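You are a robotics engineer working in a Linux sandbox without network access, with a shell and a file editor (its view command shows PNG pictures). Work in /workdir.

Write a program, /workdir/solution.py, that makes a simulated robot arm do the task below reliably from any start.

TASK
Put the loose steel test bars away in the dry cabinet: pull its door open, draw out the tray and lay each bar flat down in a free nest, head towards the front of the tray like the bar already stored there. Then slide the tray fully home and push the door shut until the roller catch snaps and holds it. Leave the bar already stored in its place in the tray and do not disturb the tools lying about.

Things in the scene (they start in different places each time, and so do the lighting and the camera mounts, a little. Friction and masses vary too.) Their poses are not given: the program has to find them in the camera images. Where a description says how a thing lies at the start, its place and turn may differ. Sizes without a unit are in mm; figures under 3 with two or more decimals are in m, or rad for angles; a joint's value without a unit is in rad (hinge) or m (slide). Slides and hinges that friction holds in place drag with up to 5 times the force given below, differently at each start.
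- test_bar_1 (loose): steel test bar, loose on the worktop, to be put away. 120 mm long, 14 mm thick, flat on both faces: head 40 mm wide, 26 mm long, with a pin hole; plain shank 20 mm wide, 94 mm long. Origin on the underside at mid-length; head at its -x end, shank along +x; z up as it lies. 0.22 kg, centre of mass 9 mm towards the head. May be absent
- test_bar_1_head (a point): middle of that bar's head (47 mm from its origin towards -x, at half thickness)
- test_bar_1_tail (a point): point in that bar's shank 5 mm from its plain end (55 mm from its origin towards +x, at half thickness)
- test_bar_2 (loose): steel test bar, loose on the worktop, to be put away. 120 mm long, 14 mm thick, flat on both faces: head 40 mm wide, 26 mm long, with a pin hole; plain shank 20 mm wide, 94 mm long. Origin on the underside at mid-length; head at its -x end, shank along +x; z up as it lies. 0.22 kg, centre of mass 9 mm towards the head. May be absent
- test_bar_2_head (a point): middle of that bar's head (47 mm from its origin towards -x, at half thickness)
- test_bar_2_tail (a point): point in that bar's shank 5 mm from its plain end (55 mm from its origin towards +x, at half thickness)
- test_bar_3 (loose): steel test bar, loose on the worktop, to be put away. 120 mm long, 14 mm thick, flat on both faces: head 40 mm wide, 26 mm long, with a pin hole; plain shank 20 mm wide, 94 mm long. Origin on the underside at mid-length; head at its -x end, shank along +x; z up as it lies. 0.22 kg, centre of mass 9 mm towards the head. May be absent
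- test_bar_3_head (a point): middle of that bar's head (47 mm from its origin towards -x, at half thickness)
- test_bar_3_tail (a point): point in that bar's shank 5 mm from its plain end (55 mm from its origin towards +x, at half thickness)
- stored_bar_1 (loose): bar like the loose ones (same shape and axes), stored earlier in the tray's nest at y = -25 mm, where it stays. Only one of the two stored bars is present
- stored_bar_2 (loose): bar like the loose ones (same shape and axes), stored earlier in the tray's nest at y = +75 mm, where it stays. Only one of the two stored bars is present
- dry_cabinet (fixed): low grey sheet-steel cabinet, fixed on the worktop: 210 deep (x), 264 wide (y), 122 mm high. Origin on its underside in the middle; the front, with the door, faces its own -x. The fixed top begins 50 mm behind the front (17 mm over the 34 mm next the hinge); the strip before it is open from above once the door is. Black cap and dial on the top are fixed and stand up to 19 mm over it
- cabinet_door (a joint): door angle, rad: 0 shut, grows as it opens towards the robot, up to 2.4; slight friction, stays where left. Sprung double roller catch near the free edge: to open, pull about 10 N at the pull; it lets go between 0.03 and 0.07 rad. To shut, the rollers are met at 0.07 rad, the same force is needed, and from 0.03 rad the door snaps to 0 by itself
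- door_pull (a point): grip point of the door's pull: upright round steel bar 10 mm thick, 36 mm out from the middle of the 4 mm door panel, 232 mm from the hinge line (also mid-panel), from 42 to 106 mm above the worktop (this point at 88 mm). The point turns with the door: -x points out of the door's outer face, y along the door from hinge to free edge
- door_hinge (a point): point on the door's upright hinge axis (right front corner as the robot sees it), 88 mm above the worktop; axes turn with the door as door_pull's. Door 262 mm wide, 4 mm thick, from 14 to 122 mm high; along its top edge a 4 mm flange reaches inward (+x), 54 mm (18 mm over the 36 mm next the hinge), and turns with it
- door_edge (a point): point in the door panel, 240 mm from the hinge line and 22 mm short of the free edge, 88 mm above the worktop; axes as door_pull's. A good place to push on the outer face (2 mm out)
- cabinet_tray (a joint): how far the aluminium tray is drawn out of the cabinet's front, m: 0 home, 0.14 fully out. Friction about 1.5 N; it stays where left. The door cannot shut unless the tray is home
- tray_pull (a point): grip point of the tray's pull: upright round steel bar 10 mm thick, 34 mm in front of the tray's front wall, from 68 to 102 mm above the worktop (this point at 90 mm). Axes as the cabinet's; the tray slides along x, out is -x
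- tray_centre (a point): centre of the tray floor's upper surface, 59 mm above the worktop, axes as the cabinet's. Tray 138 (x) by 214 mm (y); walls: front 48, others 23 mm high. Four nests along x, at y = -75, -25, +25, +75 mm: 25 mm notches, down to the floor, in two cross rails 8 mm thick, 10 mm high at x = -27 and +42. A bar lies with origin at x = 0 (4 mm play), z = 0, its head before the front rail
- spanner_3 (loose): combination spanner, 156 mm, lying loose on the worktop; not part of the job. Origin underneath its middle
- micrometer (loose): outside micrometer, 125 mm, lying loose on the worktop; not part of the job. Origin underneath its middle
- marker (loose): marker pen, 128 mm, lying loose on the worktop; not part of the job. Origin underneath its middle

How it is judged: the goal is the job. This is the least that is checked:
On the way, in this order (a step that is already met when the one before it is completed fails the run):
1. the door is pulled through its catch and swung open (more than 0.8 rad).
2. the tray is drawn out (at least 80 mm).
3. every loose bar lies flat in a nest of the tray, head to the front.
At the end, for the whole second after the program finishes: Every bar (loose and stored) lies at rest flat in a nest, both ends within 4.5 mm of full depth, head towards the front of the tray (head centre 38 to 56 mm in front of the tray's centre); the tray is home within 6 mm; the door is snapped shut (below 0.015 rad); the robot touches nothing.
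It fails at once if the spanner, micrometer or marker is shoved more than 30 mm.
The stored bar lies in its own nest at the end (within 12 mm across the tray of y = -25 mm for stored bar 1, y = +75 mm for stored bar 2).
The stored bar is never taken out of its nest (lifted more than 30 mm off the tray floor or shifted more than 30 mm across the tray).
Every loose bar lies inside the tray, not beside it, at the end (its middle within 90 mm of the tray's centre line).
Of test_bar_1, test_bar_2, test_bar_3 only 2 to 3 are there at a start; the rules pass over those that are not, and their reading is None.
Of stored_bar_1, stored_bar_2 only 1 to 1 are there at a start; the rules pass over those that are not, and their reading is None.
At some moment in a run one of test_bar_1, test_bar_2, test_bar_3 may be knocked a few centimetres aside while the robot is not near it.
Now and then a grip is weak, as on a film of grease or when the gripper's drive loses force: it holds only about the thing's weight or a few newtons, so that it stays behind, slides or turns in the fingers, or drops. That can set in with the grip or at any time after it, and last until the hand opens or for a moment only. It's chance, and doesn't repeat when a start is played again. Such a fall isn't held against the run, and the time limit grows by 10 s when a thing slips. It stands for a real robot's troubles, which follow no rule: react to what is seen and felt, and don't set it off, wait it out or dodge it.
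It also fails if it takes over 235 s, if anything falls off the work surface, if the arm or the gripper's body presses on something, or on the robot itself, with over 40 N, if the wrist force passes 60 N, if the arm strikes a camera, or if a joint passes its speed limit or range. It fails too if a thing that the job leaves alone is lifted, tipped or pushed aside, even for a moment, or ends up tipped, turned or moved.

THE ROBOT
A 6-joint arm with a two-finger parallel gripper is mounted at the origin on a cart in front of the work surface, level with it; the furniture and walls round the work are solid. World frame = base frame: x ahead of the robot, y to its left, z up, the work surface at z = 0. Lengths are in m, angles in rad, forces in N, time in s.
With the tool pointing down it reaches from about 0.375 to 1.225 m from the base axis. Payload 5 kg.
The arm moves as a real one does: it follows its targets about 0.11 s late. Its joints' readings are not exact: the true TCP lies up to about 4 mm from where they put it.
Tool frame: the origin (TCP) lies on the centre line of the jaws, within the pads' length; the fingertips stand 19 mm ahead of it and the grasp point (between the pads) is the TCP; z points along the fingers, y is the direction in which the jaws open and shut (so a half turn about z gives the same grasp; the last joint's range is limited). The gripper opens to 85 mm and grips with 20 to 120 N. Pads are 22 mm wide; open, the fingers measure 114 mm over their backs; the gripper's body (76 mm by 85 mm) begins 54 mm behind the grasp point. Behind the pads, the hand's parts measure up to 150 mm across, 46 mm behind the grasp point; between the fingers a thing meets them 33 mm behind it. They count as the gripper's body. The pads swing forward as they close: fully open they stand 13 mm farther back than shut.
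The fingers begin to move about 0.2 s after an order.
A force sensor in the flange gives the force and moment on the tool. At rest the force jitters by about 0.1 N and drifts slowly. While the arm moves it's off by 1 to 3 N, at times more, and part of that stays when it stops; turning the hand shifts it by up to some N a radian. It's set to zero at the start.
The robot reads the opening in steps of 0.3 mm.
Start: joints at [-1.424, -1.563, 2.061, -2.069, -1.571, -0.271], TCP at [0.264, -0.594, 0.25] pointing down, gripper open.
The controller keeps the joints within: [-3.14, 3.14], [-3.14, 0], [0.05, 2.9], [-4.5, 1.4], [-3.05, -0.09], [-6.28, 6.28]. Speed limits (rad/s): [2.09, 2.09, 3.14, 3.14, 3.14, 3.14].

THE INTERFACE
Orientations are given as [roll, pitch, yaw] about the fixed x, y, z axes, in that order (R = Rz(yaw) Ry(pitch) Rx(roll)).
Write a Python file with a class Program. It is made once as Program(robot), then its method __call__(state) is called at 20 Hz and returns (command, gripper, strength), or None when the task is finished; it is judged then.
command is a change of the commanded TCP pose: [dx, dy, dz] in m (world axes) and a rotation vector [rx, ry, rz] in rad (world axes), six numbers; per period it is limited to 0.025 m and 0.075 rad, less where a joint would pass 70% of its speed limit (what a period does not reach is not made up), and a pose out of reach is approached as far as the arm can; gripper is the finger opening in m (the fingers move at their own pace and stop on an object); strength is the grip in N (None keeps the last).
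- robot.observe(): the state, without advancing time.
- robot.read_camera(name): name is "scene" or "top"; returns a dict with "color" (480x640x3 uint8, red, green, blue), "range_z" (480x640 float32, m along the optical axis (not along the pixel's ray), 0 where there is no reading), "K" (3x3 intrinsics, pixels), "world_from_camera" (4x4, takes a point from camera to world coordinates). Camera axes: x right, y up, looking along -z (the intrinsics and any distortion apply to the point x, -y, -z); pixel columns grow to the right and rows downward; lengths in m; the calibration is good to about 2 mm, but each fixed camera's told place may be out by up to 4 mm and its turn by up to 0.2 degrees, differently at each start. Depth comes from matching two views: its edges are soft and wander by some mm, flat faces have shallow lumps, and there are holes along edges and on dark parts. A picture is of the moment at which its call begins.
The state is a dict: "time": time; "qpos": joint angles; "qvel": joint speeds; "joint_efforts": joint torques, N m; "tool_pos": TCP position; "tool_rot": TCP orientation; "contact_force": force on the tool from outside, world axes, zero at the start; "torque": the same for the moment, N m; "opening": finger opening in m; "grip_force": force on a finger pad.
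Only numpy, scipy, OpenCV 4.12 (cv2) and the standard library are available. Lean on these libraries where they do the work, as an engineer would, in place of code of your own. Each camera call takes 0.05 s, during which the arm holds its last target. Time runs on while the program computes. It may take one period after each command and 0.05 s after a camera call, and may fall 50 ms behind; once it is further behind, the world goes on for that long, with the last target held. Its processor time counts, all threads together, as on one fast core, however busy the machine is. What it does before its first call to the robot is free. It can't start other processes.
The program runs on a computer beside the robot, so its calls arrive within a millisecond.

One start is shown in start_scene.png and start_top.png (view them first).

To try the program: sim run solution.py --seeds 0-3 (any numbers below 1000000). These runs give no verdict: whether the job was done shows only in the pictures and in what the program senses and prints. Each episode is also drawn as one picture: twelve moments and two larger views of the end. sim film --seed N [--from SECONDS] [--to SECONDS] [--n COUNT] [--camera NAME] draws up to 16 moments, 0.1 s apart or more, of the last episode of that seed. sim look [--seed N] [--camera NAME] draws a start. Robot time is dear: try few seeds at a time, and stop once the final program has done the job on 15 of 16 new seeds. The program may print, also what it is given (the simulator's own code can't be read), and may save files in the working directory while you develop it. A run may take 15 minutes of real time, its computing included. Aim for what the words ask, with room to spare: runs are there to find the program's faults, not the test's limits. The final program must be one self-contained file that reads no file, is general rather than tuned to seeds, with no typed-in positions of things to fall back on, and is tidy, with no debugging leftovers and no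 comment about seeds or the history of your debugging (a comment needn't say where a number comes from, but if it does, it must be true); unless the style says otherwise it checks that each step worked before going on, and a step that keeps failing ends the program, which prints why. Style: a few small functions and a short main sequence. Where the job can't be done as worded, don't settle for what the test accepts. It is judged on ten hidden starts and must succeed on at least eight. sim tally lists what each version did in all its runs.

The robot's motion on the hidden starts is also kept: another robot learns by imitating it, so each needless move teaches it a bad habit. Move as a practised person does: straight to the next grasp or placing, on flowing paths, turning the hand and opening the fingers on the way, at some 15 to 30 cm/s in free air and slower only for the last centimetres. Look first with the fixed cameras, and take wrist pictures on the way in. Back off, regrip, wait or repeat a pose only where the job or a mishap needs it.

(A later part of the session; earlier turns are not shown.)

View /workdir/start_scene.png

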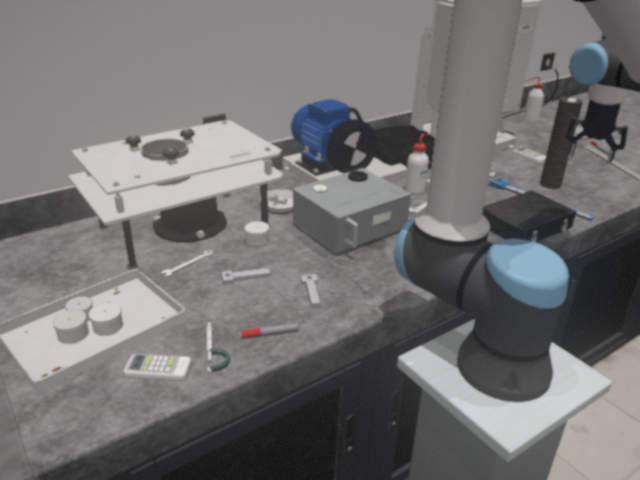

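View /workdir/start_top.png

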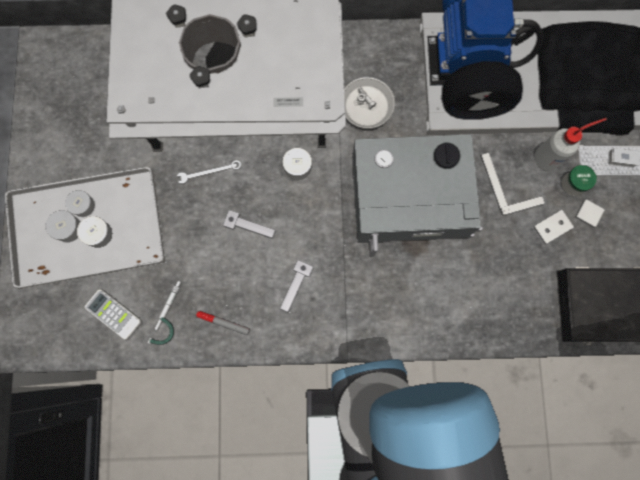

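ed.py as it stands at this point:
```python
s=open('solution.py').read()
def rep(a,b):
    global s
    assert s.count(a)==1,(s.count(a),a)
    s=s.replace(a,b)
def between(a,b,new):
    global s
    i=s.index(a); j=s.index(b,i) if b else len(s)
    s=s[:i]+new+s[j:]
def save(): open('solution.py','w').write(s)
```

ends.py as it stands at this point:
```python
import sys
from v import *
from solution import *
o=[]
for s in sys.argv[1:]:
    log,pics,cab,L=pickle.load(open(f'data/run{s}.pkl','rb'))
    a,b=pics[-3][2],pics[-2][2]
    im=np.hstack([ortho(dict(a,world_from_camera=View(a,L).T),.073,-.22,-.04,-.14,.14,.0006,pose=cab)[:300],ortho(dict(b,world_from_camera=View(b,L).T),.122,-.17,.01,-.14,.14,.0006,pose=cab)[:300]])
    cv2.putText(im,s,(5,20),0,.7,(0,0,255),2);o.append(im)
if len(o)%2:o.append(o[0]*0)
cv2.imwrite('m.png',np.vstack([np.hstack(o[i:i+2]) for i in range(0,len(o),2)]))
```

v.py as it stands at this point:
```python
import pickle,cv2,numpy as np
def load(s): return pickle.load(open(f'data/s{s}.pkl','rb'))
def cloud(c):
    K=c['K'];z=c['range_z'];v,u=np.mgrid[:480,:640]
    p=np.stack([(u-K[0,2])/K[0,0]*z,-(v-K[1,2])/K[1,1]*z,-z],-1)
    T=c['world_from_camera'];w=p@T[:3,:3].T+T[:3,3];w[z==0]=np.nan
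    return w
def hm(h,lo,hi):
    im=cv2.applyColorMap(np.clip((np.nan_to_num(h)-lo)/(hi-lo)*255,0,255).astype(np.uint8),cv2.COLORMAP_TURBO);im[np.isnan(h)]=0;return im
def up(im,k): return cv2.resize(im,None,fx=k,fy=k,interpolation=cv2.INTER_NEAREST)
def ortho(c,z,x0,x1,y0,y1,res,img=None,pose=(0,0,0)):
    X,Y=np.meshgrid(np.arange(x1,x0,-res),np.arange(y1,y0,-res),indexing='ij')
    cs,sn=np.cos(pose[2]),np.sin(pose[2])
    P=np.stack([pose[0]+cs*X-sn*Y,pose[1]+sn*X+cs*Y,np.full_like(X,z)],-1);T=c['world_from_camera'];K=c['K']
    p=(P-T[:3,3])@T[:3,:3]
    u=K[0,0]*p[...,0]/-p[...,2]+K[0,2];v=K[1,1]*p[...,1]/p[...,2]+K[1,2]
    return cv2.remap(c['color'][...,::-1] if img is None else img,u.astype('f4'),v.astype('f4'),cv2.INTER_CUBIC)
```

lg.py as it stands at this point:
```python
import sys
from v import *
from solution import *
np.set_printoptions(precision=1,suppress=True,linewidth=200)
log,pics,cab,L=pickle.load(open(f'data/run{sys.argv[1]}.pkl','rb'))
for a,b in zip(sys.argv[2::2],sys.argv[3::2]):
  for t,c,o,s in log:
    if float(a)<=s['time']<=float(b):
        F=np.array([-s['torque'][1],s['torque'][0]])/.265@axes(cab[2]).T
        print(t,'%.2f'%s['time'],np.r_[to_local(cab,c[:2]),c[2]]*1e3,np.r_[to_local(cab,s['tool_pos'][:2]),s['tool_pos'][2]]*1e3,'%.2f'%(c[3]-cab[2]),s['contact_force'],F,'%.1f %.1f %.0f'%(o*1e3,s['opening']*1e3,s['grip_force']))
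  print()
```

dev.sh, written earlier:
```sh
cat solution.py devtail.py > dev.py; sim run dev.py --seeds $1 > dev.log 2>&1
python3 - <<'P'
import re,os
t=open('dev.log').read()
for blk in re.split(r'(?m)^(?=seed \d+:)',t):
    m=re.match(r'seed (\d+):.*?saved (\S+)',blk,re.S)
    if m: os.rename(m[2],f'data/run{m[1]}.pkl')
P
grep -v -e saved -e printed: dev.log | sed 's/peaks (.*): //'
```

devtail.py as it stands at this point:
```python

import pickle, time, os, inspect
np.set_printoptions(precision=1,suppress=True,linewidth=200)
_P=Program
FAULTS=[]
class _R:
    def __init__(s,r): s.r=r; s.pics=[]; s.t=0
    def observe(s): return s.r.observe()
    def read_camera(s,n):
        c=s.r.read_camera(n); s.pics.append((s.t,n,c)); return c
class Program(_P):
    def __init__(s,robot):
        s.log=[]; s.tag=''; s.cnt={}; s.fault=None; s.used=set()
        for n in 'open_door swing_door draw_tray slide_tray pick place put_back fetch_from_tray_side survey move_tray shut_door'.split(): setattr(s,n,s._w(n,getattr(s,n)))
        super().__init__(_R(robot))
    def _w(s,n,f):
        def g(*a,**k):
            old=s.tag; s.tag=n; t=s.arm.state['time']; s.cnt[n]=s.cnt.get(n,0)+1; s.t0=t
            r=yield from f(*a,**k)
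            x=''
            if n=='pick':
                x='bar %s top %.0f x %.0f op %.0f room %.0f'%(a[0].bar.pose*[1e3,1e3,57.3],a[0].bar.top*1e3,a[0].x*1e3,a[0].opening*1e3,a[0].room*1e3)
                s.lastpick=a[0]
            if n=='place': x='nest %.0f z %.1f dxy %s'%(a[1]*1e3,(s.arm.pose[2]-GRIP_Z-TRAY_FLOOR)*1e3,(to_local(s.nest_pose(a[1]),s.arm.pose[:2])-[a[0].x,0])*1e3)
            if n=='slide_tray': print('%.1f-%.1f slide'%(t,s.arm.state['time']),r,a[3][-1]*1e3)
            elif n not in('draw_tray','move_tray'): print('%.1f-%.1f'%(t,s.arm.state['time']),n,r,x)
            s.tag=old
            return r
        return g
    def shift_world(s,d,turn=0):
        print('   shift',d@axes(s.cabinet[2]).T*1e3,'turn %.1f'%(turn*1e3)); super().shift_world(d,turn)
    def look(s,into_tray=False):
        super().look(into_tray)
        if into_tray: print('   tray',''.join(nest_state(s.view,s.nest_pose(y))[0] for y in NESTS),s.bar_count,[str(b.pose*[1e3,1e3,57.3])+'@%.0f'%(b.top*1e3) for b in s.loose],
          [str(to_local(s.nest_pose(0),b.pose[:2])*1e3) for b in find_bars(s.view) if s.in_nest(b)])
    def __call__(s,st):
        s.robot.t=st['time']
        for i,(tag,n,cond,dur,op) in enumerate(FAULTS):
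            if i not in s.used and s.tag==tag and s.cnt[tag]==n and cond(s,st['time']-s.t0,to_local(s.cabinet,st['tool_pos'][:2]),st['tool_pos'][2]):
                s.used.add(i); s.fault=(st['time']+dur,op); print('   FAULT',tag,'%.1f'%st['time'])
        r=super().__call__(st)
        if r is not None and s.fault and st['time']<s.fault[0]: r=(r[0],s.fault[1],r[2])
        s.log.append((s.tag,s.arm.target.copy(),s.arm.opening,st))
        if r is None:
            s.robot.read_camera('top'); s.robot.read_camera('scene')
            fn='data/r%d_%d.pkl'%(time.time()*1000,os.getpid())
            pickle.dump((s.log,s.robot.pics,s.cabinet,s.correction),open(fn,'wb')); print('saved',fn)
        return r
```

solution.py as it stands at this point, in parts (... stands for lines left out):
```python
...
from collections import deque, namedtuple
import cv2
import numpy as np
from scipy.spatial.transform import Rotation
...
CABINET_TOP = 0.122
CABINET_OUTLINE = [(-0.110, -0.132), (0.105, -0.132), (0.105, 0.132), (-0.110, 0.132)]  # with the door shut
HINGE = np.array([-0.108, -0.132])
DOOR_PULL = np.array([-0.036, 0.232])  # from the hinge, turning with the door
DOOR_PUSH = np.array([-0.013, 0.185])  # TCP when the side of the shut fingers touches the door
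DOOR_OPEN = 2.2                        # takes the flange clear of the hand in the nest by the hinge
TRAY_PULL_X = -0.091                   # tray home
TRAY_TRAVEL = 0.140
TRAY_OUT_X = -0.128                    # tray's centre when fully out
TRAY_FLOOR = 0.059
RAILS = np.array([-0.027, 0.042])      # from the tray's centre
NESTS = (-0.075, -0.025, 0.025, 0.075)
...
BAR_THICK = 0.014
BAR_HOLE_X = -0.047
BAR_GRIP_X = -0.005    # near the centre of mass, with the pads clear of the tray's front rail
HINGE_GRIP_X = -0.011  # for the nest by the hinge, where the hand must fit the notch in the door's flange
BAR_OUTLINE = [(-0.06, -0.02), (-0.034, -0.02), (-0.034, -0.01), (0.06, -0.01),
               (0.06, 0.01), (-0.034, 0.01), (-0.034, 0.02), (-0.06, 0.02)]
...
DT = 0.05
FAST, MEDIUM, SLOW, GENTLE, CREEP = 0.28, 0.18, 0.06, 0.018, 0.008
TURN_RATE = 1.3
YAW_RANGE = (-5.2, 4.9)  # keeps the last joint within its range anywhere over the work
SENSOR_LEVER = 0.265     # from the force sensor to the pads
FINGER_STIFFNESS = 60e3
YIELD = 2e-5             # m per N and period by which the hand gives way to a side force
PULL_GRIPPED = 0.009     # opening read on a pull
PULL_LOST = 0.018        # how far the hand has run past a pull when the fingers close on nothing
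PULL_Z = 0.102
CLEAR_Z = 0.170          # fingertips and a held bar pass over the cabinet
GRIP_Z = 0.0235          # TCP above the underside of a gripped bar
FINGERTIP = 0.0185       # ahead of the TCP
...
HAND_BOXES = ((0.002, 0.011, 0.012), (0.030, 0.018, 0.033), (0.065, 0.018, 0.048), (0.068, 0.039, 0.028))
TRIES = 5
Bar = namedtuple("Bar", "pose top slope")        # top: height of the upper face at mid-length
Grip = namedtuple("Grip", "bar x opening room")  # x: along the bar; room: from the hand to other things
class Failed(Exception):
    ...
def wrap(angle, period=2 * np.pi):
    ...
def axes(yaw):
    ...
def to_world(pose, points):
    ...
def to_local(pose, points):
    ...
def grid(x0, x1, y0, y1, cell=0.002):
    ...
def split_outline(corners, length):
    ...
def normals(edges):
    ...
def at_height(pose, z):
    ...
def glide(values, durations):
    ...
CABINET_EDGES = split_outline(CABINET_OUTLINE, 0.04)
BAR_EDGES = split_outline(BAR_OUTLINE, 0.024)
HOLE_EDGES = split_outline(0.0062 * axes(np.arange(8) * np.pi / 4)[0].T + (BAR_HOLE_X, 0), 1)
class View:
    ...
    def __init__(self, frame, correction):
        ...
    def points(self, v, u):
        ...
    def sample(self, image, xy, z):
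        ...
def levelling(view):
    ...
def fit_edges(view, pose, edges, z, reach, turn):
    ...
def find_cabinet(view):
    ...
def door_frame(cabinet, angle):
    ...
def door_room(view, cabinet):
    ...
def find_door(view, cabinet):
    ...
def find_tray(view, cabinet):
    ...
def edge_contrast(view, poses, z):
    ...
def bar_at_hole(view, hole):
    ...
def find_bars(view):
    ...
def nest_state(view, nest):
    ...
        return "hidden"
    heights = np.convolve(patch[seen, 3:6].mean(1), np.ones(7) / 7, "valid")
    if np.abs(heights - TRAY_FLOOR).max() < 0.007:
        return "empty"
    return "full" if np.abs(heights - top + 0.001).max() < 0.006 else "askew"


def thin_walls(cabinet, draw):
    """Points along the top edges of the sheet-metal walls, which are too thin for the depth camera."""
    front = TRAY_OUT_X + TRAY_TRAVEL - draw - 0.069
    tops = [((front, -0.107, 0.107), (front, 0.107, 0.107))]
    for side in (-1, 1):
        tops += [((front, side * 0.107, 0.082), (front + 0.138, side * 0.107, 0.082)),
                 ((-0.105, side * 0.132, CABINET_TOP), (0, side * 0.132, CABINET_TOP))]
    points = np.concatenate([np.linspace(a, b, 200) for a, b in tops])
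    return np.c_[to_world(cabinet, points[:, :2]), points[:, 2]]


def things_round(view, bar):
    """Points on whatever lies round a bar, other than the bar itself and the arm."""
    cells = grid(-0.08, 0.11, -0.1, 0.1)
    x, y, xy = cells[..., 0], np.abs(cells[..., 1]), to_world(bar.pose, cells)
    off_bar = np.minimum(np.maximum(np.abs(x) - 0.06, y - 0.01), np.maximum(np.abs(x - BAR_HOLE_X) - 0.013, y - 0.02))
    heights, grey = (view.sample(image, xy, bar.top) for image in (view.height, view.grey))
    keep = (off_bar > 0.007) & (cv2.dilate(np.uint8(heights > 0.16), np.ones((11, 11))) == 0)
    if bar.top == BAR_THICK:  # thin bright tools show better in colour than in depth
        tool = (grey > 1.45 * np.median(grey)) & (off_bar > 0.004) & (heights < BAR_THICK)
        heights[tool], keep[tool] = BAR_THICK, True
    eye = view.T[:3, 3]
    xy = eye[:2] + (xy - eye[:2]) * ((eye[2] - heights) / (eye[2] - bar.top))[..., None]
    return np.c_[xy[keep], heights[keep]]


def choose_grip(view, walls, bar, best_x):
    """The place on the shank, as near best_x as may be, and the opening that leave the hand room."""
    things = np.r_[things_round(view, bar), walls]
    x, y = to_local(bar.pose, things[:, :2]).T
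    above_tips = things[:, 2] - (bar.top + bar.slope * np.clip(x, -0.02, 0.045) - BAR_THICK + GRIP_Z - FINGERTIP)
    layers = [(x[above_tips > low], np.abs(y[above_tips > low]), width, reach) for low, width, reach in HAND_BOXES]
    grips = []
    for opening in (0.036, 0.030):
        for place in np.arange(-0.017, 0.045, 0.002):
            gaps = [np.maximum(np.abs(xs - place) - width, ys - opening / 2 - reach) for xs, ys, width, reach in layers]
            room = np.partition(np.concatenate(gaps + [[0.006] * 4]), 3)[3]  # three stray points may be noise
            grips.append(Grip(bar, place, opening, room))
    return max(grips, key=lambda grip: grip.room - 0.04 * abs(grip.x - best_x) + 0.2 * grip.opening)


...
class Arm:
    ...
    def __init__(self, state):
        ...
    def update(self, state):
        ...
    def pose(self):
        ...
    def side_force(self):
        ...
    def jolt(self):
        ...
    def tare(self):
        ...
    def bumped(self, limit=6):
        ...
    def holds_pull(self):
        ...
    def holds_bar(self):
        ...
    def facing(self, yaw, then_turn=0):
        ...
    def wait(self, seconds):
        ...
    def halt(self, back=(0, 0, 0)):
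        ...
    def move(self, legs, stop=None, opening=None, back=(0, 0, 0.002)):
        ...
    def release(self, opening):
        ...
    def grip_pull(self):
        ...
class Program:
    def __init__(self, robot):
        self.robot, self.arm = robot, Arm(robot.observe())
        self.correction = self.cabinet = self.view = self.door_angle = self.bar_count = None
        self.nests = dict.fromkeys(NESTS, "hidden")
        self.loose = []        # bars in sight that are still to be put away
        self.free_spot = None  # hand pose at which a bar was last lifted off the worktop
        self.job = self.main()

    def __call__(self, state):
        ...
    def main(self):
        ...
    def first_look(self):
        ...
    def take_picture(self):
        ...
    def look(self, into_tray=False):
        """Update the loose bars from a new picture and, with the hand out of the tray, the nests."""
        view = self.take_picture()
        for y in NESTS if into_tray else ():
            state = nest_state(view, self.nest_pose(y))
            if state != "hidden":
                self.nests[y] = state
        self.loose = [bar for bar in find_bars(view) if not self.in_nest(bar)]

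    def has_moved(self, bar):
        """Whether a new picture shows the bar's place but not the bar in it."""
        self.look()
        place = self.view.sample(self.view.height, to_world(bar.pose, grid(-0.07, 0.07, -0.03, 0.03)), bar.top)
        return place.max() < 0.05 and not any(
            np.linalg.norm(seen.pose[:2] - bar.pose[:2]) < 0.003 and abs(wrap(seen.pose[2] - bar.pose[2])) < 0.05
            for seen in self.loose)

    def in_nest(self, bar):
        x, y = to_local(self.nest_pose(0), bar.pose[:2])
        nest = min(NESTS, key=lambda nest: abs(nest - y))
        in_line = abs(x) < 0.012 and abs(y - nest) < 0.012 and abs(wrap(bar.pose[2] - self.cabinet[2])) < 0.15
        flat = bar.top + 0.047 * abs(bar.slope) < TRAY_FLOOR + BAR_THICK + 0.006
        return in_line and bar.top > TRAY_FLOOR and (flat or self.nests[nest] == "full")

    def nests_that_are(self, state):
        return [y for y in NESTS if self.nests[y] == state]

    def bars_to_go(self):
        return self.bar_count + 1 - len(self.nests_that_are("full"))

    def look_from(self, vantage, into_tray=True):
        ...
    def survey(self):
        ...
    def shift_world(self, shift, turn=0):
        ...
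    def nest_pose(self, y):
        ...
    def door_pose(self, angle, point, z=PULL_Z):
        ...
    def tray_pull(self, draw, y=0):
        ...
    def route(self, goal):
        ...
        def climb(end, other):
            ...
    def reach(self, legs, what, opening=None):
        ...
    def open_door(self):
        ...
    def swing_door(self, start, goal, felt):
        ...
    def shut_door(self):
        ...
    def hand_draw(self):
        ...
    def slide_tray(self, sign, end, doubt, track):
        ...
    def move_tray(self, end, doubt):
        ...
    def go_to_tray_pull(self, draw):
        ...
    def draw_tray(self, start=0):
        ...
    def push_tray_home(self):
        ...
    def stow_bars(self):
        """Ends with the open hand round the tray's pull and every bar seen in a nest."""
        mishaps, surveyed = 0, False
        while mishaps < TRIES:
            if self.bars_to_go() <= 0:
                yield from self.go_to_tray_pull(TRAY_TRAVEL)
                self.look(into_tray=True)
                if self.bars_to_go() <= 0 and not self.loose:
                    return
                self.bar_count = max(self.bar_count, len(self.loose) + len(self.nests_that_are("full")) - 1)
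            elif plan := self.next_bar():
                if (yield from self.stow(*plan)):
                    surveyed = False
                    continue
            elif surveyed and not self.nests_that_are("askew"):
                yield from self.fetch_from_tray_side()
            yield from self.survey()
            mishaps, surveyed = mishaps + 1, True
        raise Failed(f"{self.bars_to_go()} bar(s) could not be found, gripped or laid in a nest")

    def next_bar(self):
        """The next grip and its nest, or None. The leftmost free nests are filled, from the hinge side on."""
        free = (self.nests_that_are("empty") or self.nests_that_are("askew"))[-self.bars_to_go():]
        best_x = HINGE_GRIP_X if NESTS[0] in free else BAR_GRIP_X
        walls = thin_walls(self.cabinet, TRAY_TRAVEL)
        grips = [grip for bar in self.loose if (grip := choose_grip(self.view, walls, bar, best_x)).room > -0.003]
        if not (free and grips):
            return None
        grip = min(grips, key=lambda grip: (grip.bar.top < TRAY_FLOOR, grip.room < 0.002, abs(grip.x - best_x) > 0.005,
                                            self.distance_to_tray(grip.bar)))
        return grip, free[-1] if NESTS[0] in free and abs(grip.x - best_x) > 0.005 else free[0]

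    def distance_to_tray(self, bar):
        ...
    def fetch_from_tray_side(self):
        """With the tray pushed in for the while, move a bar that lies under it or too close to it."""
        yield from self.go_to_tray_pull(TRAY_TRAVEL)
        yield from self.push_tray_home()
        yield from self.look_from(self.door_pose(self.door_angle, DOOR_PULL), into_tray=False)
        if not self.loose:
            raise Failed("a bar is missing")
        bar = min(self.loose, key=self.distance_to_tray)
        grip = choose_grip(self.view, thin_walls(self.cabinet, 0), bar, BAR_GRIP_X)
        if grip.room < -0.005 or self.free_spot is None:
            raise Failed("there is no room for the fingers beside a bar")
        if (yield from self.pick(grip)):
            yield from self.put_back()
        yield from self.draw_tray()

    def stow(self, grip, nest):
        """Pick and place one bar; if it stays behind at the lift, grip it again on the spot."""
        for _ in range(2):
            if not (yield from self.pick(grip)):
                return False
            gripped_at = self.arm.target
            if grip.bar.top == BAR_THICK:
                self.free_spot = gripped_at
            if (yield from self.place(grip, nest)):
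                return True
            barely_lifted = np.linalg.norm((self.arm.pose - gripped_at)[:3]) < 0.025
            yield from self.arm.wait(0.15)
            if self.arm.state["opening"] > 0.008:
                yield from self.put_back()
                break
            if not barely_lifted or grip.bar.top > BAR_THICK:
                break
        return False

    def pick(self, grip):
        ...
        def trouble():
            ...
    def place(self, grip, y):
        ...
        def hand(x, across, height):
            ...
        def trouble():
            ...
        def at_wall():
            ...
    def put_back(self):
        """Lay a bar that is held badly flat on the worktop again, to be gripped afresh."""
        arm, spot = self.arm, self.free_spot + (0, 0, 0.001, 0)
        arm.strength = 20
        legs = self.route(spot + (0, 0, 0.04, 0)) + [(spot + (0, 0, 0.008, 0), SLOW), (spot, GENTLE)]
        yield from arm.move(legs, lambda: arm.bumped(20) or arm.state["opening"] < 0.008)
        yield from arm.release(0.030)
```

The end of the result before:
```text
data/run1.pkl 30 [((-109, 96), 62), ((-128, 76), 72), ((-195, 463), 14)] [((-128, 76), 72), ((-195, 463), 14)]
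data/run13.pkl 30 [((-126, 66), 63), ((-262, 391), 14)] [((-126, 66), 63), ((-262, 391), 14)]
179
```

```bash
cd /workdir; python3 - <<'E'
from ed import *
rep('''        self.loose = [bar for bar in find_bars(view) if not self.in_nest(bar)]
''','''        self.loose = [bar for bar in find_bars(view)
                      if not self.on_tray(bar) or (into_tray and self.lies_askew(bar))]
''')
between("    def in_nest","    def nests_that_are",'''    def on_tray(self, bar):
        x, y = to_local(self.nest_pose(0), bar.pose[:2])
        return abs(x) < 0.075 and abs(y) < 0.11 and bar.top > 0.04

    def lies_askew(self, bar):
        """Whether a bar on the tray is surely not one that lies in a nest."""
        hole = to_world(bar.pose, (BAR_HOLE_X, 0))
        if any(np.linalg.norm(to_local(self.nest_pose(y), hole) - (BAR_HOLE_X, 0)) < 0.012
               for y in self.nests_that_are("full")):
            return False
        crosswise = abs(wrap(bar.pose[2] - self.cabinet[2])) > 0.15
        raised = bar.top + 0.047 * abs(bar.slope) > TRAY_FLOOR + BAR_THICK + 0.006
        return bar.top > TRAY_FLOOR + 0.01 and (crosswise or raised)

''')
save()
d=open('devtail.py').read().replace("if s.in_nest(b)","if s.on_tray(b)");open('devtail.py','w').write(d)
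E
cat > f1.py <<'E'
FAULTS=[('place',1,lambda s,t,p,z:p[1]<.13 and z>.13,.2,.0225)]
E
bash dev.sh 16,17,18 f1.py; python3 ends.py 16 17 18
```

```text
seed 16: ran (47.6 s, 0.05 s of it while the program computed)
  {'wrist_N': 29.78, 'joint_speed': 0.57}
       shift [-0.   1.8] turn 0.0
    4.6-7.7 swing_door 2.2 
       shift [3.2 1.3] turn 0.0
    0.0-8.0 open_door None 
    11.3-13.0 slide True [-231.1   -1.2]
       shift [-0.  -0.7] turn 1.9
       tray eeef 2 ['[570.2 210.6 104.9]@14', '[412.5 326.4 159.8]@14'] []
    13.3-16.4 pick True bar [570.2 210.6 104.9] top 14 x -5 op 36 room 6
       FAULT place 17.9
    16.4-18.4 place False nest -25 z 87.5 dxy [ 5.1 52.6]
       tray eeaf 2 ['[540.9 -21.    4.6]@84', '[412.6 326.2 159.7]@14'] ['[ 5.8 35.7]']
    18.5-20.2 survey None 
    20.2-23.0 pick True bar [540.9 -21.    4.6] top 84 x -11 op 36 room 6
    23.0-26.1 place True nest -75 z 7.1 dxy [-0.9 -0. ]
    26.1-29.7 pick True bar [412.6 326.4 159.8] top 14 x -5 op 36 room 6
    29.7-35.0 place True nest -25 z 1.4 dxy [-4.3  0. ]
       tray ffef 2 [] ['[-1.1 74.7]']
    37.5-39.4 slide True [-91.    0.1]
    39.7-46.2 shut_door None 
seed 17: ran (59.15 s)
  {'wrist_N': 29.4, 'joint_speed': 0.57}
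       shift [0.  2.4] turn 0.0
    4.5-7.5 swing_door 2.2 
       shift [1.8 0.9] turn 0.0
    0.0-7.8 open_door None 
    11.1-12.8 slide True [-231.1   -1.2]
       shift [ 0.  -0.5] turn 2.9
       tray eeef 3 ['[604.7 213.5 171.5]@14', '[ 453.1  305.9 -131.8]@14', '[410.1 373.6  64.5]@14'] ['[47.5 47.5]', '[ 0.4 74.8]']
    13.2-16.4 pick True bar [604.7 213.5 171.5] top 14 x -11 op 36 room 6
       FAULT place 18.1
    16.4-18.6 place False nest -75 z 87.5 dxy [ 21.4 120.9]
       tray eaaa 3 ['[557.9 -68.9  64.7]@80', '[ 453.3  305.8 -131.8]@14', '[410.1 373.6  64.6]@14'] ['[15.2 21.3]', '[-0.2 77. ]']
    18.8-20.6 survey None 
    20.6-23.4 pick True bar [557.9 -68.9  64.7] top 80 x -11 op 36 room 6
    23.4-27.0 place True nest -75 z 6.9 dxy [-1.8  0.1]
    27.0-30.7 pick True bar [ 453.1  305.8 -131.8] top 14 x -5 op 36 room 6
    30.7-35.6 place True nest -25 z 1.4 dxy [-4.9  0.1]
    35.6-39.5 pick True bar [357.  381.4  66.5] top 14 x -5 op 36 room 6
    39.5-44.1 place True nest 25 z 1.4 dxy [-0.3  0. ]
       tray afff 3 ['[ 531.9 -165.1   -1.2]@78'] ['[ 0.1 74.3]', '[ -3.8 -23.9]', '[ -4.8 -76.3]']
    44.1-46.4 survey None 
    46.4-48.2 pick False bar [ 531.9 -165.1   -1.2] top 78 x -5 op 30 room 3
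       tray afff 3 ['[ 532.7 -165.    -0.5]@78'] ['[ 0.1 76.8]', '[ -3.8 -23.9]', '[ -4.  -76.2]']
    48.2-50.0 survey None 
    50.0-52.0 pick False bar [ 532.7 -165.    -0.5] top 78 x 21 op 30 room 4
       tray afff 3 ['[ 532.  -165.2   -1.2]@77'] ['[-0.1 77.1]', '[ -3.8 -23.8]', '[ -4.7 -76.4]']
    52.0-53.9 survey None 
    53.9-55.9 pick False bar [ 532.  -165.2   -1.2] top 77 x -7 op 30 room 3
       tray afff 3 ['[ 531.4 -164.6   -1.1]@80'] ['[ 0.4 76.9]', '[ -3.6 -26.8]', '[ -5.3 -75.9]']
    55.9-57.7 survey None 
    Stopped: 1 bar(s) could not be found, gripped or laid in a nest
seed 18: ran (50.75 s)
  {'wrist_N': 28.84, 'joint_speed': 0.57}
       shift [-0.   1.3] turn 0.0
    4.8-7.8 swing_door 2.2 
       shift [-3.9  1.2] turn 0.0
    0.0-8.2 open_door None 
    11.4-13.2 slide True [-231.2   -1.2]
       shift [-0.  -0.9] turn 1.1
       tray eeef 2 ['[533.8 206.2 115.6]@14', '[486.8 317.3 116.4]@14'] ['[ 0.1 74.4]']
    13.5-16.5 pick True bar [533.8 206.2 115.6] top 14 x -5 op 36 room 6
       FAULT place 18.2
    16.5-18.7 place False nest -25 z 87.5 dxy [-5.2 80.3]
       tray eeaa 2 ['[523.   59.2  80.7]@87', '[486.9 317.  116.5]@14'] ['[-14.6  70.9]']
    18.9-20.7 survey None 
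    20.7-23.6 pick True bar [523.   59.2  80.7] top 87 x 15 op 36 room 6
    23.6-28.2 place True nest -25 z 1.8 dxy [-2.   1.9]
    28.2-31.6 pick True bar [486.8 317.3 116.5] top 14 x -11 op 36 room 6
    31.6-35.9 place True nest -75 z 6.9 dxy [-0.5  0. ]
       tray ffef 2 [] ['[-2.4 75.2]', '[ -4.6 -22.2]', '[ -3.9 -73.5]']
    35.9-37.8 survey None 
       tray ffef 2 [] ['[-2.5 75.2]']
    40.5-42.4 slide True [-90.9   0.1]
    42.7-49.4 shut_door None 
seed 16 drawn, picture: /workdir/pics/film_50_16.png
seed 17 drawn, picture: /workdir/pics/film_50_17.png
seed 18 drawn, picture: /workdir/pics/film_50_18.png
3 run
```

```bash
cd /workdir; python3 - <<'E'
from v import *
from solution import *
log,pics,cab,L=pickle.load(open('data/run17.pkl','rb'));print(cab)
o=[]
for t in (20.6,46.3):
    c=min(pics,key=lambda p:abs(p[0]-t))[2];V=View(c,L);c=dict(c,world_from_camera=V.T)
    o.append(np.hstack([ortho(c,.073,-.22,-.04,-.15,.15,.0004,pose=cab),hm(ortho(c,.073,-.22,-.04,-.15,.15,.0004,pose=cab,img=V.height),.05,.11)]))
    print([b for b in find_bars(V) if b.top>.02])
cv2.imwrite('m.png',np.vstack(o))
E
python3 lg.py 17 22.9 23.5 25.2 27.2 47.7 48.2| cut -c1-140
```

View /workdir/m.png

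```text
[ 0.66921103 -0.09714844 -0.06214985]
[Bar(pose=array([ 0.55793685, -0.06889507,  1.12955743]), top=np.float64(0.08036722964740628), slope=np.float64(0.08362660108648227)), Bar(pose=array([ 0.54602524, -0.01237238, -0.043125  ]), top=np.float64(0.07268093064112724), slope=np.float64(0.05656069119321743))]
[Bar(pose=array([ 0.54618763, -0.01507429, -0.08235988]), top=np.float64(0.07108384009197828), slope=np.float64(0.02317377109063671)), Bar(pose=array([ 0.53622487, -0.11285142, -0.03923488]), top=np.float64(0.07223392567595925), slope=np.float64(0.025026439878735426)), Bar(pose=array([ 0.53194747, -0.1650954 , -0.02048488]), top=np.float64(0.07793460596021304), slope=np.float64(0.08701204579340364))]
pick 22.90 [-116.9   11.1   88.9] [-117.    11.1   89.9] 1.19 [-2.1 -5.6  0.3] [0.2 0.8] 36.0 35.9 0
pick 22.95 [-116.9   11.1   88.9] [-117.    11.1   89.3] 1.19 [-1.6 -5.8  0.2] [0.2 0.8] 0.0 35.9 0
pick 23.00 [-116.9   11.1   88.9] [-116.9   11.1   89.1] 1.19 [-1.4 -5.9  0.7] [0.2 0.8] 0.0 35.9 0
pick 23.05 [-116.9   11.1   88.9] [-116.9   11.1   89. ] 1.19 [-1.2 -5.6  0.5] [0.2 0.8] 0.0 35.9 0
pick 23.10 [-116.9   11.1   88.9] [-116.9   11.1   89. ] 1.19 [-1.6 -5.5  1.1] [0.2 0.8] 0.0 35.9 0
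pick 23.15 [-116.9   11.1   88.9] [-116.9   11.1   88.9] 1.19 [-1.3 -6.1  0.5] [0.2 0.8] 0.0 35.9 0
pick 23.20 [-116.9   11.1   88.9] [-116.9   11.1   88.9] 1.19 [-1.4 -6.   0.6] [0.2 0.8] 0.0 30.2 0
pick 23.25 [-116.9   11.1   88.9] [-116.9   11.1   88.9] 1.19 [-1.  -5.6  0.6] [0.2 0.8] 0.0 22.6 0
pick 23.30 [-116.9   11.1   88.9] [-116.8   11.    89. ] 1.19 [-1.3 -5.8  3.1] [-0.2  0.6] 0.0 18.8 37
place 23.35 [-116.9   11.1   89.2] [-116.8   11.    89.1] 1.19 [-1.6 -5.9  2.7] [-0.1  0.6] 0.0 18.8 37
place 23.40 [-116.9   11.1   90.2] [-116.8   11.    89.1] 1.19 [-1.3 -5.7  2.4] [0.  0.6] 0.0 18.8 37
place 23.45 [-116.9   11.1   92.8] [-116.8   11.    89.2] 1.19 [-0.7 -5.9 -0.1] [0.5 0.4] 0.0 18.8 37
place 23.50 [-116.9   11.1   97.3] [-117.    11.1   89.5] 1.19 [-1.8 -5.7 -2.6] [0.1 0.8] 0.0 18.8 37

place 25.20 [-139.3  -75.   118.3] [-139.   -74.8  136.2] 0.00 [-2.4 -1.7 -1.7] [0.2 0.2] 0.0 18.8 37
place 25.25 [-139.7  -75.   114.9] [-139.2  -74.9  129.6] 0.00 [-1.  -3.6 -1.5] [0.2 0.2] 0.0 18.8 37
place 25.30 [-140.3  -75.   112.8] [-139.3  -74.9  124. ] 0.00 [-1.3 -3.2 -1.6] [0.3 0.2] 0.0 18.8 37
place 25.35 [-141.   -75.   111.9] [-139.6  -74.9  119.3] 0.00 [-2.6 -2.5 -1.9] [0.3 0.3] 0.0 18.8 37
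place 25.40 [-141.9  -75.   111.5] [-140.1  -74.9  115.9] 0.00 [-2.8 -2.3 -2.4] [0.3 0.3] 0.0 18.8 37
place 25.45 [-142.8  -75.   111.5] [-140.7  -74.8  113.6] 0.00 [-1.8 -1.9 -2. ] [0.2 0.2] 0.0 18.8 37
place 25.50 [-143.7  -75.   111.5] [-141.4  -74.8  112.3] 0.00 [-1.7 -2.5 -1.8] [0.2 0.3] 0.0 18.8 37
place 25.55 [-144.6  -75.   111.5] [-142.1  -74.9  111.7] 0.00 [-2.  -1.9 -1.9] [0.2 0.2] 0.0 18.8 37
place 25.60 [-145.5  -75.   111.5] [-143.   -74.9  111.4] 0.00 [-1.9 -1.9 -1.5] [0.2 0.2] 0.0 18.8 37
place 25.65 [-146.4  -75.   111.5] [-143.8  -74.9  111.4] 0.00 [-2.3 -2.  -1.7] [0.2 0.3] 0.0 18.8 37
place 25.70 [-140.7  -75.   112. ] [-144.5  -75.   111.5] 0.00 [ 5.4 -3.1 -1.6] [ 8.7 -0.3] 0.0 18.8 36
place 25.75 [-140.7  -75.   111.9] [-144.6  -75.1  111.8] 0.00 [ 5.1 -2.3 -1.9] [9.2 0.8] 0.0 18.8 36
place 25.80 [-140.7  -75.   111.5] [-143.6  -74.9  111.7] 0.00 [-3.1 -1.5 -2.5] [0.  0.5] 0.0 18.8 37
place 25.85 [-140.7  -75.   110.7] [-142.2  -74.9  111.7] 0.00 [-3.1 -2.3 -1.4] [0.6 0.3] 0.0 18.8 37
place 25.90 [-140.7  -75.   109.2] [-141.4  -74.9  111.6] 0.00 [-2.6 -2.7 -1.8] [0.5 0.3] 0.0 18.8 37
place 25.95 [-140.7  -75.   107. ] [-141.   -74.9  111.2] 0.00 [-2.5 -2.2 -1.7] [0.4 0.3] 0.0 18.8 37
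place 26.00 [-140.7  -75.   104.4] [-140.8  -74.9  110.2] 0.00 [-2.5 -2.3 -1.3] [0.3 0.3] 0.0 18.8 37
place 26.05 [-140.7  -75.   101.7] [-140.8  -74.9  108.8] 0.00 [-2.1 -1.8 -0.7] [0.3 0.3] 0.0 18.8 37
place 26.10 [-140.7  -75.    99.3] [-140.7  -74.9  106.7] 0.00 [-1.9 -2.5 -1.9] [0.2 0.2] 0.0 18.8 37
place 26.15 [-140.7  -75.    97.2] [-140.8  -74.9  104.4] 0.00 [-2.2 -2.6 -2. ] [0.3 0.2] 0.0 18.8 37
place 26.20 [-140.7  -75.    95.7] [-140.8  -74.9  101.9] 0.00 [-1.7 -1.9 -1.9] [0.2 0.3] 0.0 18.8 37
place 26.25 [-140.7  -75.    94.5] [-140.8  -74.9   99.5] 0.00 [-2.1 -1.5 -1.7] [0.3 0.3] 0.0 18.8 37
place 26.30 [-140.7  -75.    93.5] [-140.9  -74.9   97.5] 0.00 [-2.2 -1.2 -2. ] [0.2 0.3] 0.0 18.8 37
place 26.35 [-140.7  -75.    92.6] [-140.9  -74.9   95.9] 0.00 [-2.1 -2.5 -1.9] [0.2 0.3] 0.0 18.8 37
place 26.40 [-140.7  -75.    91.7] [-140.9  -74.9   94.6] 0.00 [-2.6 -2.2 -1.8] [0.2 0.3] 0.0 18.8 37
place 26.45 [-140.7  -75.    90.9] [-140.9  -74.9   93.5] 0.00 [-2.5 -1.7 -1.5] [0.2 0.2] 0.0 18.8 37
place 26.50 [-140.7  -75.    90.3] [-140.8  -74.9   92.6] 0.00 [-3.  -1.5 -2. ] [0.2 0.2] 0.0 18.8 37
place 26.55 [-140.7  -75.    89.9] [-140.8  -74.9   91.7] 0.00 [-2.6 -1.5 -1.3] [0.2 0.2] 0.0 18.8 37
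place 26.60 [-140.7  -75.    89.6] [-140.8  -74.9   90.9] 0.00 [-2.3 -1.6 -1. ] [0.2 0.2] 0.0 18.8 37
place 26.65 [-140.7  -75.    89.5] [-140.9  -74.9   90.3] 0.00 [-1.9 -1.9 -1.5] [0.2 0.2] 0.0 18.8 37
place 26.70 [-140.7  -75.    89.5] [-140.9  -74.9   89.9] 0.00 [-2.3 -2.  -1.4] [0.2 0.2] 0.0 18.8 37
place 26.75 [-140.7  -75.    89.5] [-140.9  -74.9   89.6] 0.00 [-2.1 -2.2 -1.4] [0.2 0.2] 24.0 18.8 37
place 26.80 [-140.7  -75.    89.5] [-140.9  -74.9   89.5] 0.00 [-2.  -2.  -1.3] [0.2 0.2] 24.0 18.8 37
place 26.85 [-140.7  -75.    89.5] [-140.8  -74.9   89.4] 0.00 [-2.2 -2.  -0.7] [0.1 0.3] 24.0 18.8 37
place 26.90 [-140.7  -75.    89.5] [-140.8  -74.9   89.4] 0.00 [-2.1 -1.7 -0.7] [0.1 0.3] 24.0 18.8 37
place 26.95 [-140.7  -75.    89.5] [-140.8  -74.9   89.4] 0.00 [-2.4 -2.2 -0.8] [0.1 0.3] 24.0 18.8 37
pick 27.00 [-140.7  -75.    89.7] [-140.8  -74.9   89.4] 0.00 [-2.4 -2.4  1. ] [0.2 0.2] 24.0 23.4 0
pick 27.10 [-140.7  -75.    90.8] [-140.7  -75.    89.5] 0.00 [-2.4 -2.4  0.5] [0.2 0.2] 24.0 23.9 0
pick 27.15 [-140.7  -75.    93.4] [-140.7  -75.    89.6] 0.00 [-2.2 -2.1  0.2] [0.2 0.2] 24.0 23.9 0
pick 27.20 [-140.7  -75.    97.9] [-140.8  -75.    90.1] 0.00 [-2.3 -2.4  0.2] [0.3 0.2] 24.0 23.9 0

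pick 47.70 [-137.8  -76.5  133.4] [-140.9  -82.   157.4] 3.18 [ 4.5 -3.4  1.2] [-0.2  1.3] 30.0 29.9 0
pick 47.75 [-137.8  -76.5  124.6] [-139.1  -79.2  150.5] 3.18 [ 3.6 -3.7  1.7] [-0.3  1.1] 30.0 29.9 0
pick 47.80 [-137.8  -76.5  116.4] [-138.2  -77.7  142.4] 3.18 [ 4.4 -4.6  2.8] [-0.4  0.8] 30.0 29.9 0
pick 47.85 [-137.8  -76.5  109.3] [-137.8  -77.1  134. ] 3.18 [ 3.  -4.   2.5] [-0.6  0.7] 30.0 29.9 0
pick 47.90 [-137.8  -76.5  103.5] [-137.7  -76.8  125.5] 3.18 [ 3.  -4.   0.6] [-0.6  0.7] 30.0 29.9 0
pick 47.95 [-137.8  -76.5   98.9] [-137.8  -76.6  117.6] 3.18 [ 3.  -4.1  0.5] [-0.6  0.7] 30.0 29.9 0
pick 48.00 [-137.8  -76.5   95.3] [-137.8  -76.6  110.6] 3.18 [ 4.2 -3.3  0.3] [-0.6  0.6] 30.0 29.9 0
pick 48.05 [-137.8  -76.5   92.5] [-137.8  -76.6  104.8] 3.18 [ 4.1 -3.2  0.6] [-0.6  0.5] 30.0 29.9 0
pick 48.10 [-137.8  -76.5   90.2] [-137.9  -76.5  100. ] 3.18 [ 3.9 -3.5  0.1] [-0.6  0.6] 30.0 29.9 0
pick 48.15 [-137.8  -76.5   88.6] [-137.9  -76.5   96.1] 3.18 [ 4.1 -4.3  0.3] [-0.6  0.6] 30.0 29.9 0
pick 48.20 [-137.9  -76.5   95.2] [-137.9  -76.5   93.2] 3.18 [ 1.8 -1.1 10.9] [-1.7 -0.1] 30.0 29.9 0
```

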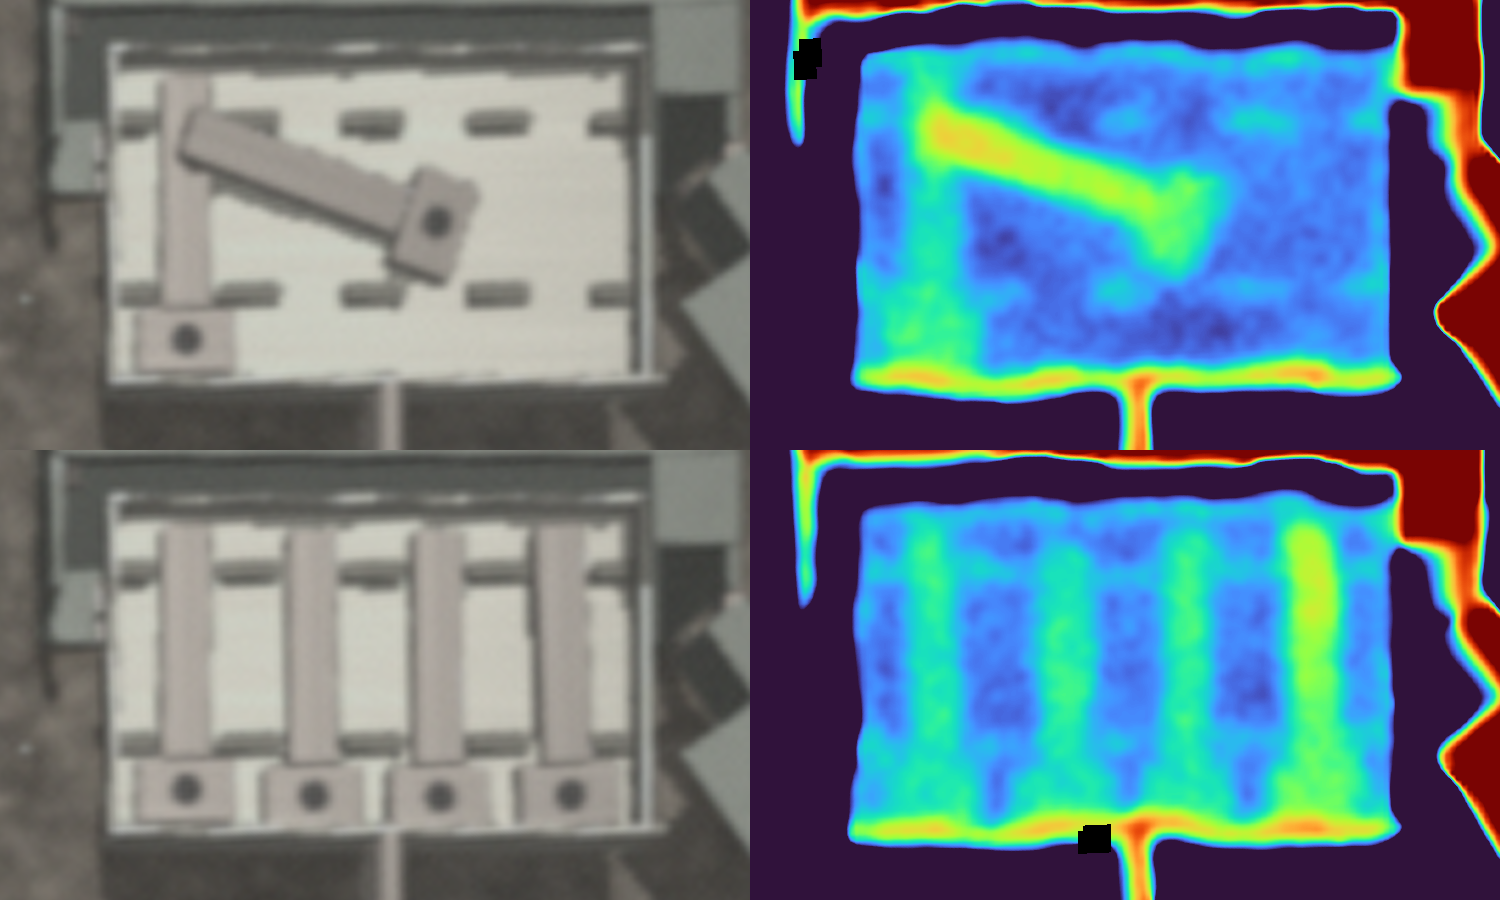

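```bash
cd /workdir; python3 - <<'E'
from ed import *
between("def thin_walls","def things_round",'''def thin_walls(cabinet, draw, door_angle):
    """Points along the top edges of the sheet metal, which the depth camera blurs."""
    front = TRAY_OUT_X + TRAY_TRAVEL - draw - 0.069
    tops = [((front, -0.107, 0.107), (front, 0.107, 0.107))]
    for side in (-1, 1):
        tops += [((front, side * 0.107, 0.082), (front + 0.138, side * 0.107, 0.082)),
                 ((-0.105, side * 0.132, CABINET_TOP), (0, side * 0.132, CABINET_TOP))]
    flange = to_world(np.r_[HINGE, door_angle], [(0.017, 0), (0.017, 0.037), (0.053, 0.037), (0.053, 0.262)])
    flange = np.c_[flange, np.full(len(flange), CABINET_TOP)]
    tops += zip(flange[:-1], flange[1:])
    points = np.concatenate([np.linspace(a, b, 200) for a, b in tops])
    return np.c_[to_world(cabinet, points[:, :2]), points[:, 2]]


''')
rep("for opening in (0.036, 0.030):","for opening in (0.036, 0.030) if bar.top == BAR_THICK else (0.036, 0.030, 0.025):")
rep("thin_walls(self.cabinet, TRAY_TRAVEL)","thin_walls(self.cabinet, TRAY_TRAVEL, self.door_angle)")
rep("thin_walls(self.cabinet, 0)","thin_walls(self.cabinet, 0, self.door_angle)")
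rep('''        self.loose = []        # bars''','''        self.stored = []       # nests that were full when the tray first came out
        self.loose = []        # bars''')
rep('''            if state != "hidden":''','''            if state != "hidden" and y not in self.stored:''')
rep('''        mishaps, surveyed = 0, False
        while mishaps < TRIES:''','''        self.stored = self.nests_that_are("full")
        mishaps, surveyed = 0, False
        while mishaps < MISHAPS:''')
rep("TRIES = 5\n","TRIES = 5                # at a pull\nMISHAPS = 7              # with the bars, in all\n")
rep('''            if (yield from self.place(grip, nest)):
                return True
''','''            level = abs(grip.bar.slope) < 0.04
            if level and (yield from self.place(grip, nest)):
                return True
''')
rep('''"""Pick and place one bar; if it stays behind at the lift, grip it again on the spot."""''','''"""Pick and place one bar. One that is held badly is put back; one that stays behind is gripped again."""''')
rep('''"""Lay a bar that is held badly flat on the worktop again, to be gripped afresh."""''','''"""Lay the held bar flat on the worktop, to be gripped afresh."""''')
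save()
E
python3 - <<'E'
from v import *
from solution import *
log,pics,cab,L=pickle.load(open('data/run17.pkl','rb'))
for t,n,c in pics:
    if t>45 and n=='top':
        V=View(c,L)
        for b in find_bars(V):
            if b.top>.076: print(choose_grip(V,thin_walls(cab,.14,2.2),b,-.011)[1:],to_local(cab,b.pose[:2]))
E
cat > f3.py <<'E'
FAULTS=[('place',1,lambda s,t,p,z:p[1]<.13 and z>.13,.2,.0225)]
_P2=Program
class Program(_P2):
    def stow(s,grip,nest):
        if s.cnt.get('pick')==1: grip=grip._replace(bar=grip.bar._replace(slope=.039))
        return (yield from super().stow(grip,nest))
E
bash dev.sh 17 f3.py; bash dev.sh 18 f1.py
```

```text
(np.float64(-0.011000000000000001), 0.025, np.float64(0.0004887876400689051)) [-0.13277838 -0.07634119]
(np.float64(-0.011000000000000001), 0.025, np.float64(0.0004713134293326919)) [-0.13292921 -0.07612472]
(np.float64(-0.011000000000000001), 0.025, np.float64(0.0004008952110391151)) [-0.13201408 -0.07620913]
(np.float64(-0.011000000000000001), 0.025, np.float64(0.00042026237347640716)) [-0.13302915 -0.07621509]
(np.float64(-0.011000000000000001), 0.025, np.float64(0.0004709443826532121)) [-0.13271609 -0.07643058]
(np.float64(-0.011000000000000001), 0.025, np.float64(0.0005757576584299214)) [-0.13256601 -0.07618985]
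(np.float64(-0.011000000000000001), 0.03, np.float64(-0.0006088244073998474)) [-0.13330428 -0.07590957]
(np.float64(-0.011000000000000001), 0.025, np.float64(0.0005202498157780115)) [-0.13194905 -0.07616332]
seed 17: ran (55.95 s)
  {'wrist_N': 29.4, 'joint_speed': 0.57}
       shift [0.  2.4] turn 0.0
    4.5-7.5 swing_door 2.2 
       shift [1.8 0.9] turn 0.0
    0.0-7.8 open_door None 
    11.1-12.8 slide True [-231.1   -1.2]
       shift [ 0.  -0.5] turn 2.9
       tray eeef 3 ['[604.7 213.5 171.5]@14', '[ 453.1  305.9 -131.8]@14', '[410.1 373.6  64.5]@14'] ['[47.5 47.5]', '[ 0.4 74.8]']
    13.2-16.4 pick True bar [604.7 213.5 171.5] top 14 x -11 op 36 room 6
       FAULT place 18.1
    16.4-18.6 place False nest -75 z 87.5 dxy [ 21.4 120.9]
       tray eaaa 3 ['[557.9 -68.9  64.7]@80', '[ 453.3  305.8 -131.8]@14', '[410.1 373.6  64.6]@14'] ['[15.2 21.3]', '[-0.2 77. ]']
    18.8-20.6 survey None 
    20.6-23.4 pick True bar [557.9 -68.9  64.7] top 80 x -11 op 36 room 6
    23.4-27.0 place True nest -75 z 6.9 dxy [-1.8  0. ]
    27.0-30.7 pick True bar [ 453.1  305.8 -131.8] top 14 x -5 op 36 room 6
    30.7-35.6 place True nest -25 z 1.4 dxy [-4.9  0.1]
    35.6-39.5 pick True bar [357.  381.4  66.5] top 14 x -5 op 36 room 6
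    39.5-44.1 place True nest 25 z 1.4 dxy [-0.3  0. ]
       tray ffff 3 [] ['[ 0.2 76.9]']
    46.5-48.5 slide True [-90.9   0.1]
    48.8-54.5 shut_door None 
seed 17 drawn, picture: /workdir/pics/film_51_17.png
1 run
seed 18: ran (57.3 s)
  {'wrist_N': 28.75, 'joint_speed': 0.57}
       shift [-0.   1.3] turn 0.0
    4.8-7.8 swing_door 2.2 
       shift [-3.9  1.2] turn 0.0
    0.0-8.2 open_door None 
    11.4-13.2 slide True [-231.2   -1.2]
       shift [-0.  -0.9] turn 1.1
       tray eeef 2 ['[533.8 206.2 115.6]@14', '[486.8 317.3 116.4]@14'] ['[ 0.1 74.4]']
    13.5-16.5 pick True bar [533.8 206.2 115.6] top 14 x -5 op 36 room 6
       FAULT place 18.2
    16.5-18.7 place False nest -25 z 87.5 dxy [-5.2 80.3]
       tray eeaa 2 ['[523.   59.2  80.7]@87', '[486.9 317.  116.5]@14'] ['[-14.6  70.9]']
    18.9-20.7 survey None 
    20.7-23.6 pick True bar [523.   59.2  80.7] top 87 x 15 op 36 room 6
    23.8-26.9 put_back None 
       tray ehef 2 ['[543.9 187.9 116. ]@14', '[486.8 317.1 116.5]@14'] ['[-12.   45.8]']
    26.9-28.9 survey None 
    28.9-31.6 pick True bar [543.9 187.9 116. ] top 14 x -5 op 36 room 6
    31.6-36.6 place True nest -25 z 1.4 dxy [-1.2  0. ]
    36.6-40.0 pick True bar [486.8 317.1 116.5] top 14 x -5 op 36 room 6
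    40.0-44.5 place True nest 25 z 1.4 dxy [-0.8  0. ]
       tray efff 2 [] ['[-2.1 75.3]']
    47.0-48.9 slide True [-90.9   0.1]
    49.2-55.9 shut_door None 
seed 18 drawn, picture: /workdir/pics/film_52_18.png
1 run
```

```bash
cd /workdir; python3 - <<'E'
from ed import *
rep('''        self.loose = [bar for bar in find_bars(view)
                      if not self.on_tray(bar) or (into_tray and self.lies_askew(bar))]
''','''        bars = find_bars(view)
        self.loose = [bar for bar in bars if not self.on_tray(bar)]
        if into_tray and len(self.loose) < self.bars_to_go():
            self.loose += [bar for bar in bars if self.on_tray(bar) and self.lies_askew(bar)]
''')
save()
E
cat > f3.py <<'E'
FAULTS=[]
_P2=Program
class Program(_P2):
    def stow(s,grip,nest):
        r=yield from super().stow(grip,nest)
        if s.cnt.get('pick')==1:
            yield from s.look_from(s.door_pose(s.door_angle,DOOR_PULL))
            b=[b for b in find_bars(s.view) if s.on_tray(b) and to_local(s.cabinet,b.pose[:2])[1]<-.06][0]
            s.loose.append(b._replace(slope=.06,top=.078)); s.nests[NESTS[0]]='askew'
        return r
E
bash dev.sh 17 f3.py; awk 'length>120' solution.py
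```

```text
seed 17: ran (57.75 s)
  {'wrist_N': 29.4, 'joint_speed': 0.57}
       shift [0.  2.4] turn 0.0
    4.5-7.5 swing_door 2.2 
       shift [1.8 0.9] turn 0.0
    0.0-7.8 open_door None 
    11.1-12.8 slide True [-231.1   -1.2]
       shift [ 0.  -0.5] turn 2.9
       tray eeef 3 ['[604.7 213.5 171.5]@14', '[ 453.1  305.9 -131.8]@14', '[410.1 373.6  64.5]@14'] ['[47.5 47.5]', '[ 0.4 74.8]']
    13.2-16.4 pick True bar [604.7 213.5 171.5] top 14 x -11 op 36 room 6
    16.4-21.4 place True nest -75 z 6.9 dxy [-3.4  0.1]
       tray feef 3 ['[ 453.3  305.9 -131.8]@14', '[410.2 373.9  64.6]@14'] ['[47.1 47.5]', '[ 0.2 74.9]', '[ -3.9 -73.1]']
    23.4-25.8 pick True bar [ 533.  -161.9   -1.2] top 78 x -9 op 25 room 1
    25.9-26.8 put_back None 
       tray feef 3 ['[ 453.1  305.6 -131.8]@14', '[410.1 373.7  64.6]@14'] ['[ 0.  74.9]', '[ -4.7 -74.8]']
    26.8-28.5 survey None 
    28.5-32.5 pick True bar [ 453.1  305.6 -131.8] top 14 x -5 op 36 room 6
    32.5-37.4 place True nest -25 z 1.4 dxy [-4.8  0. ]
    37.4-41.2 pick True bar [357.2 381.3  66.3] top 14 x -5 op 36 room 6
    41.2-45.9 place True nest 25 z 1.4 dxy [-0.3  0. ]
       tray ffff 3 [] ['[-0.  75.1]']
    48.4-50.2 slide True [-90.9   0.1]
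    50.6-56.4 shut_door None 
seed 17 drawn, picture: /workdir/pics/film_53_17.png
1 run
```

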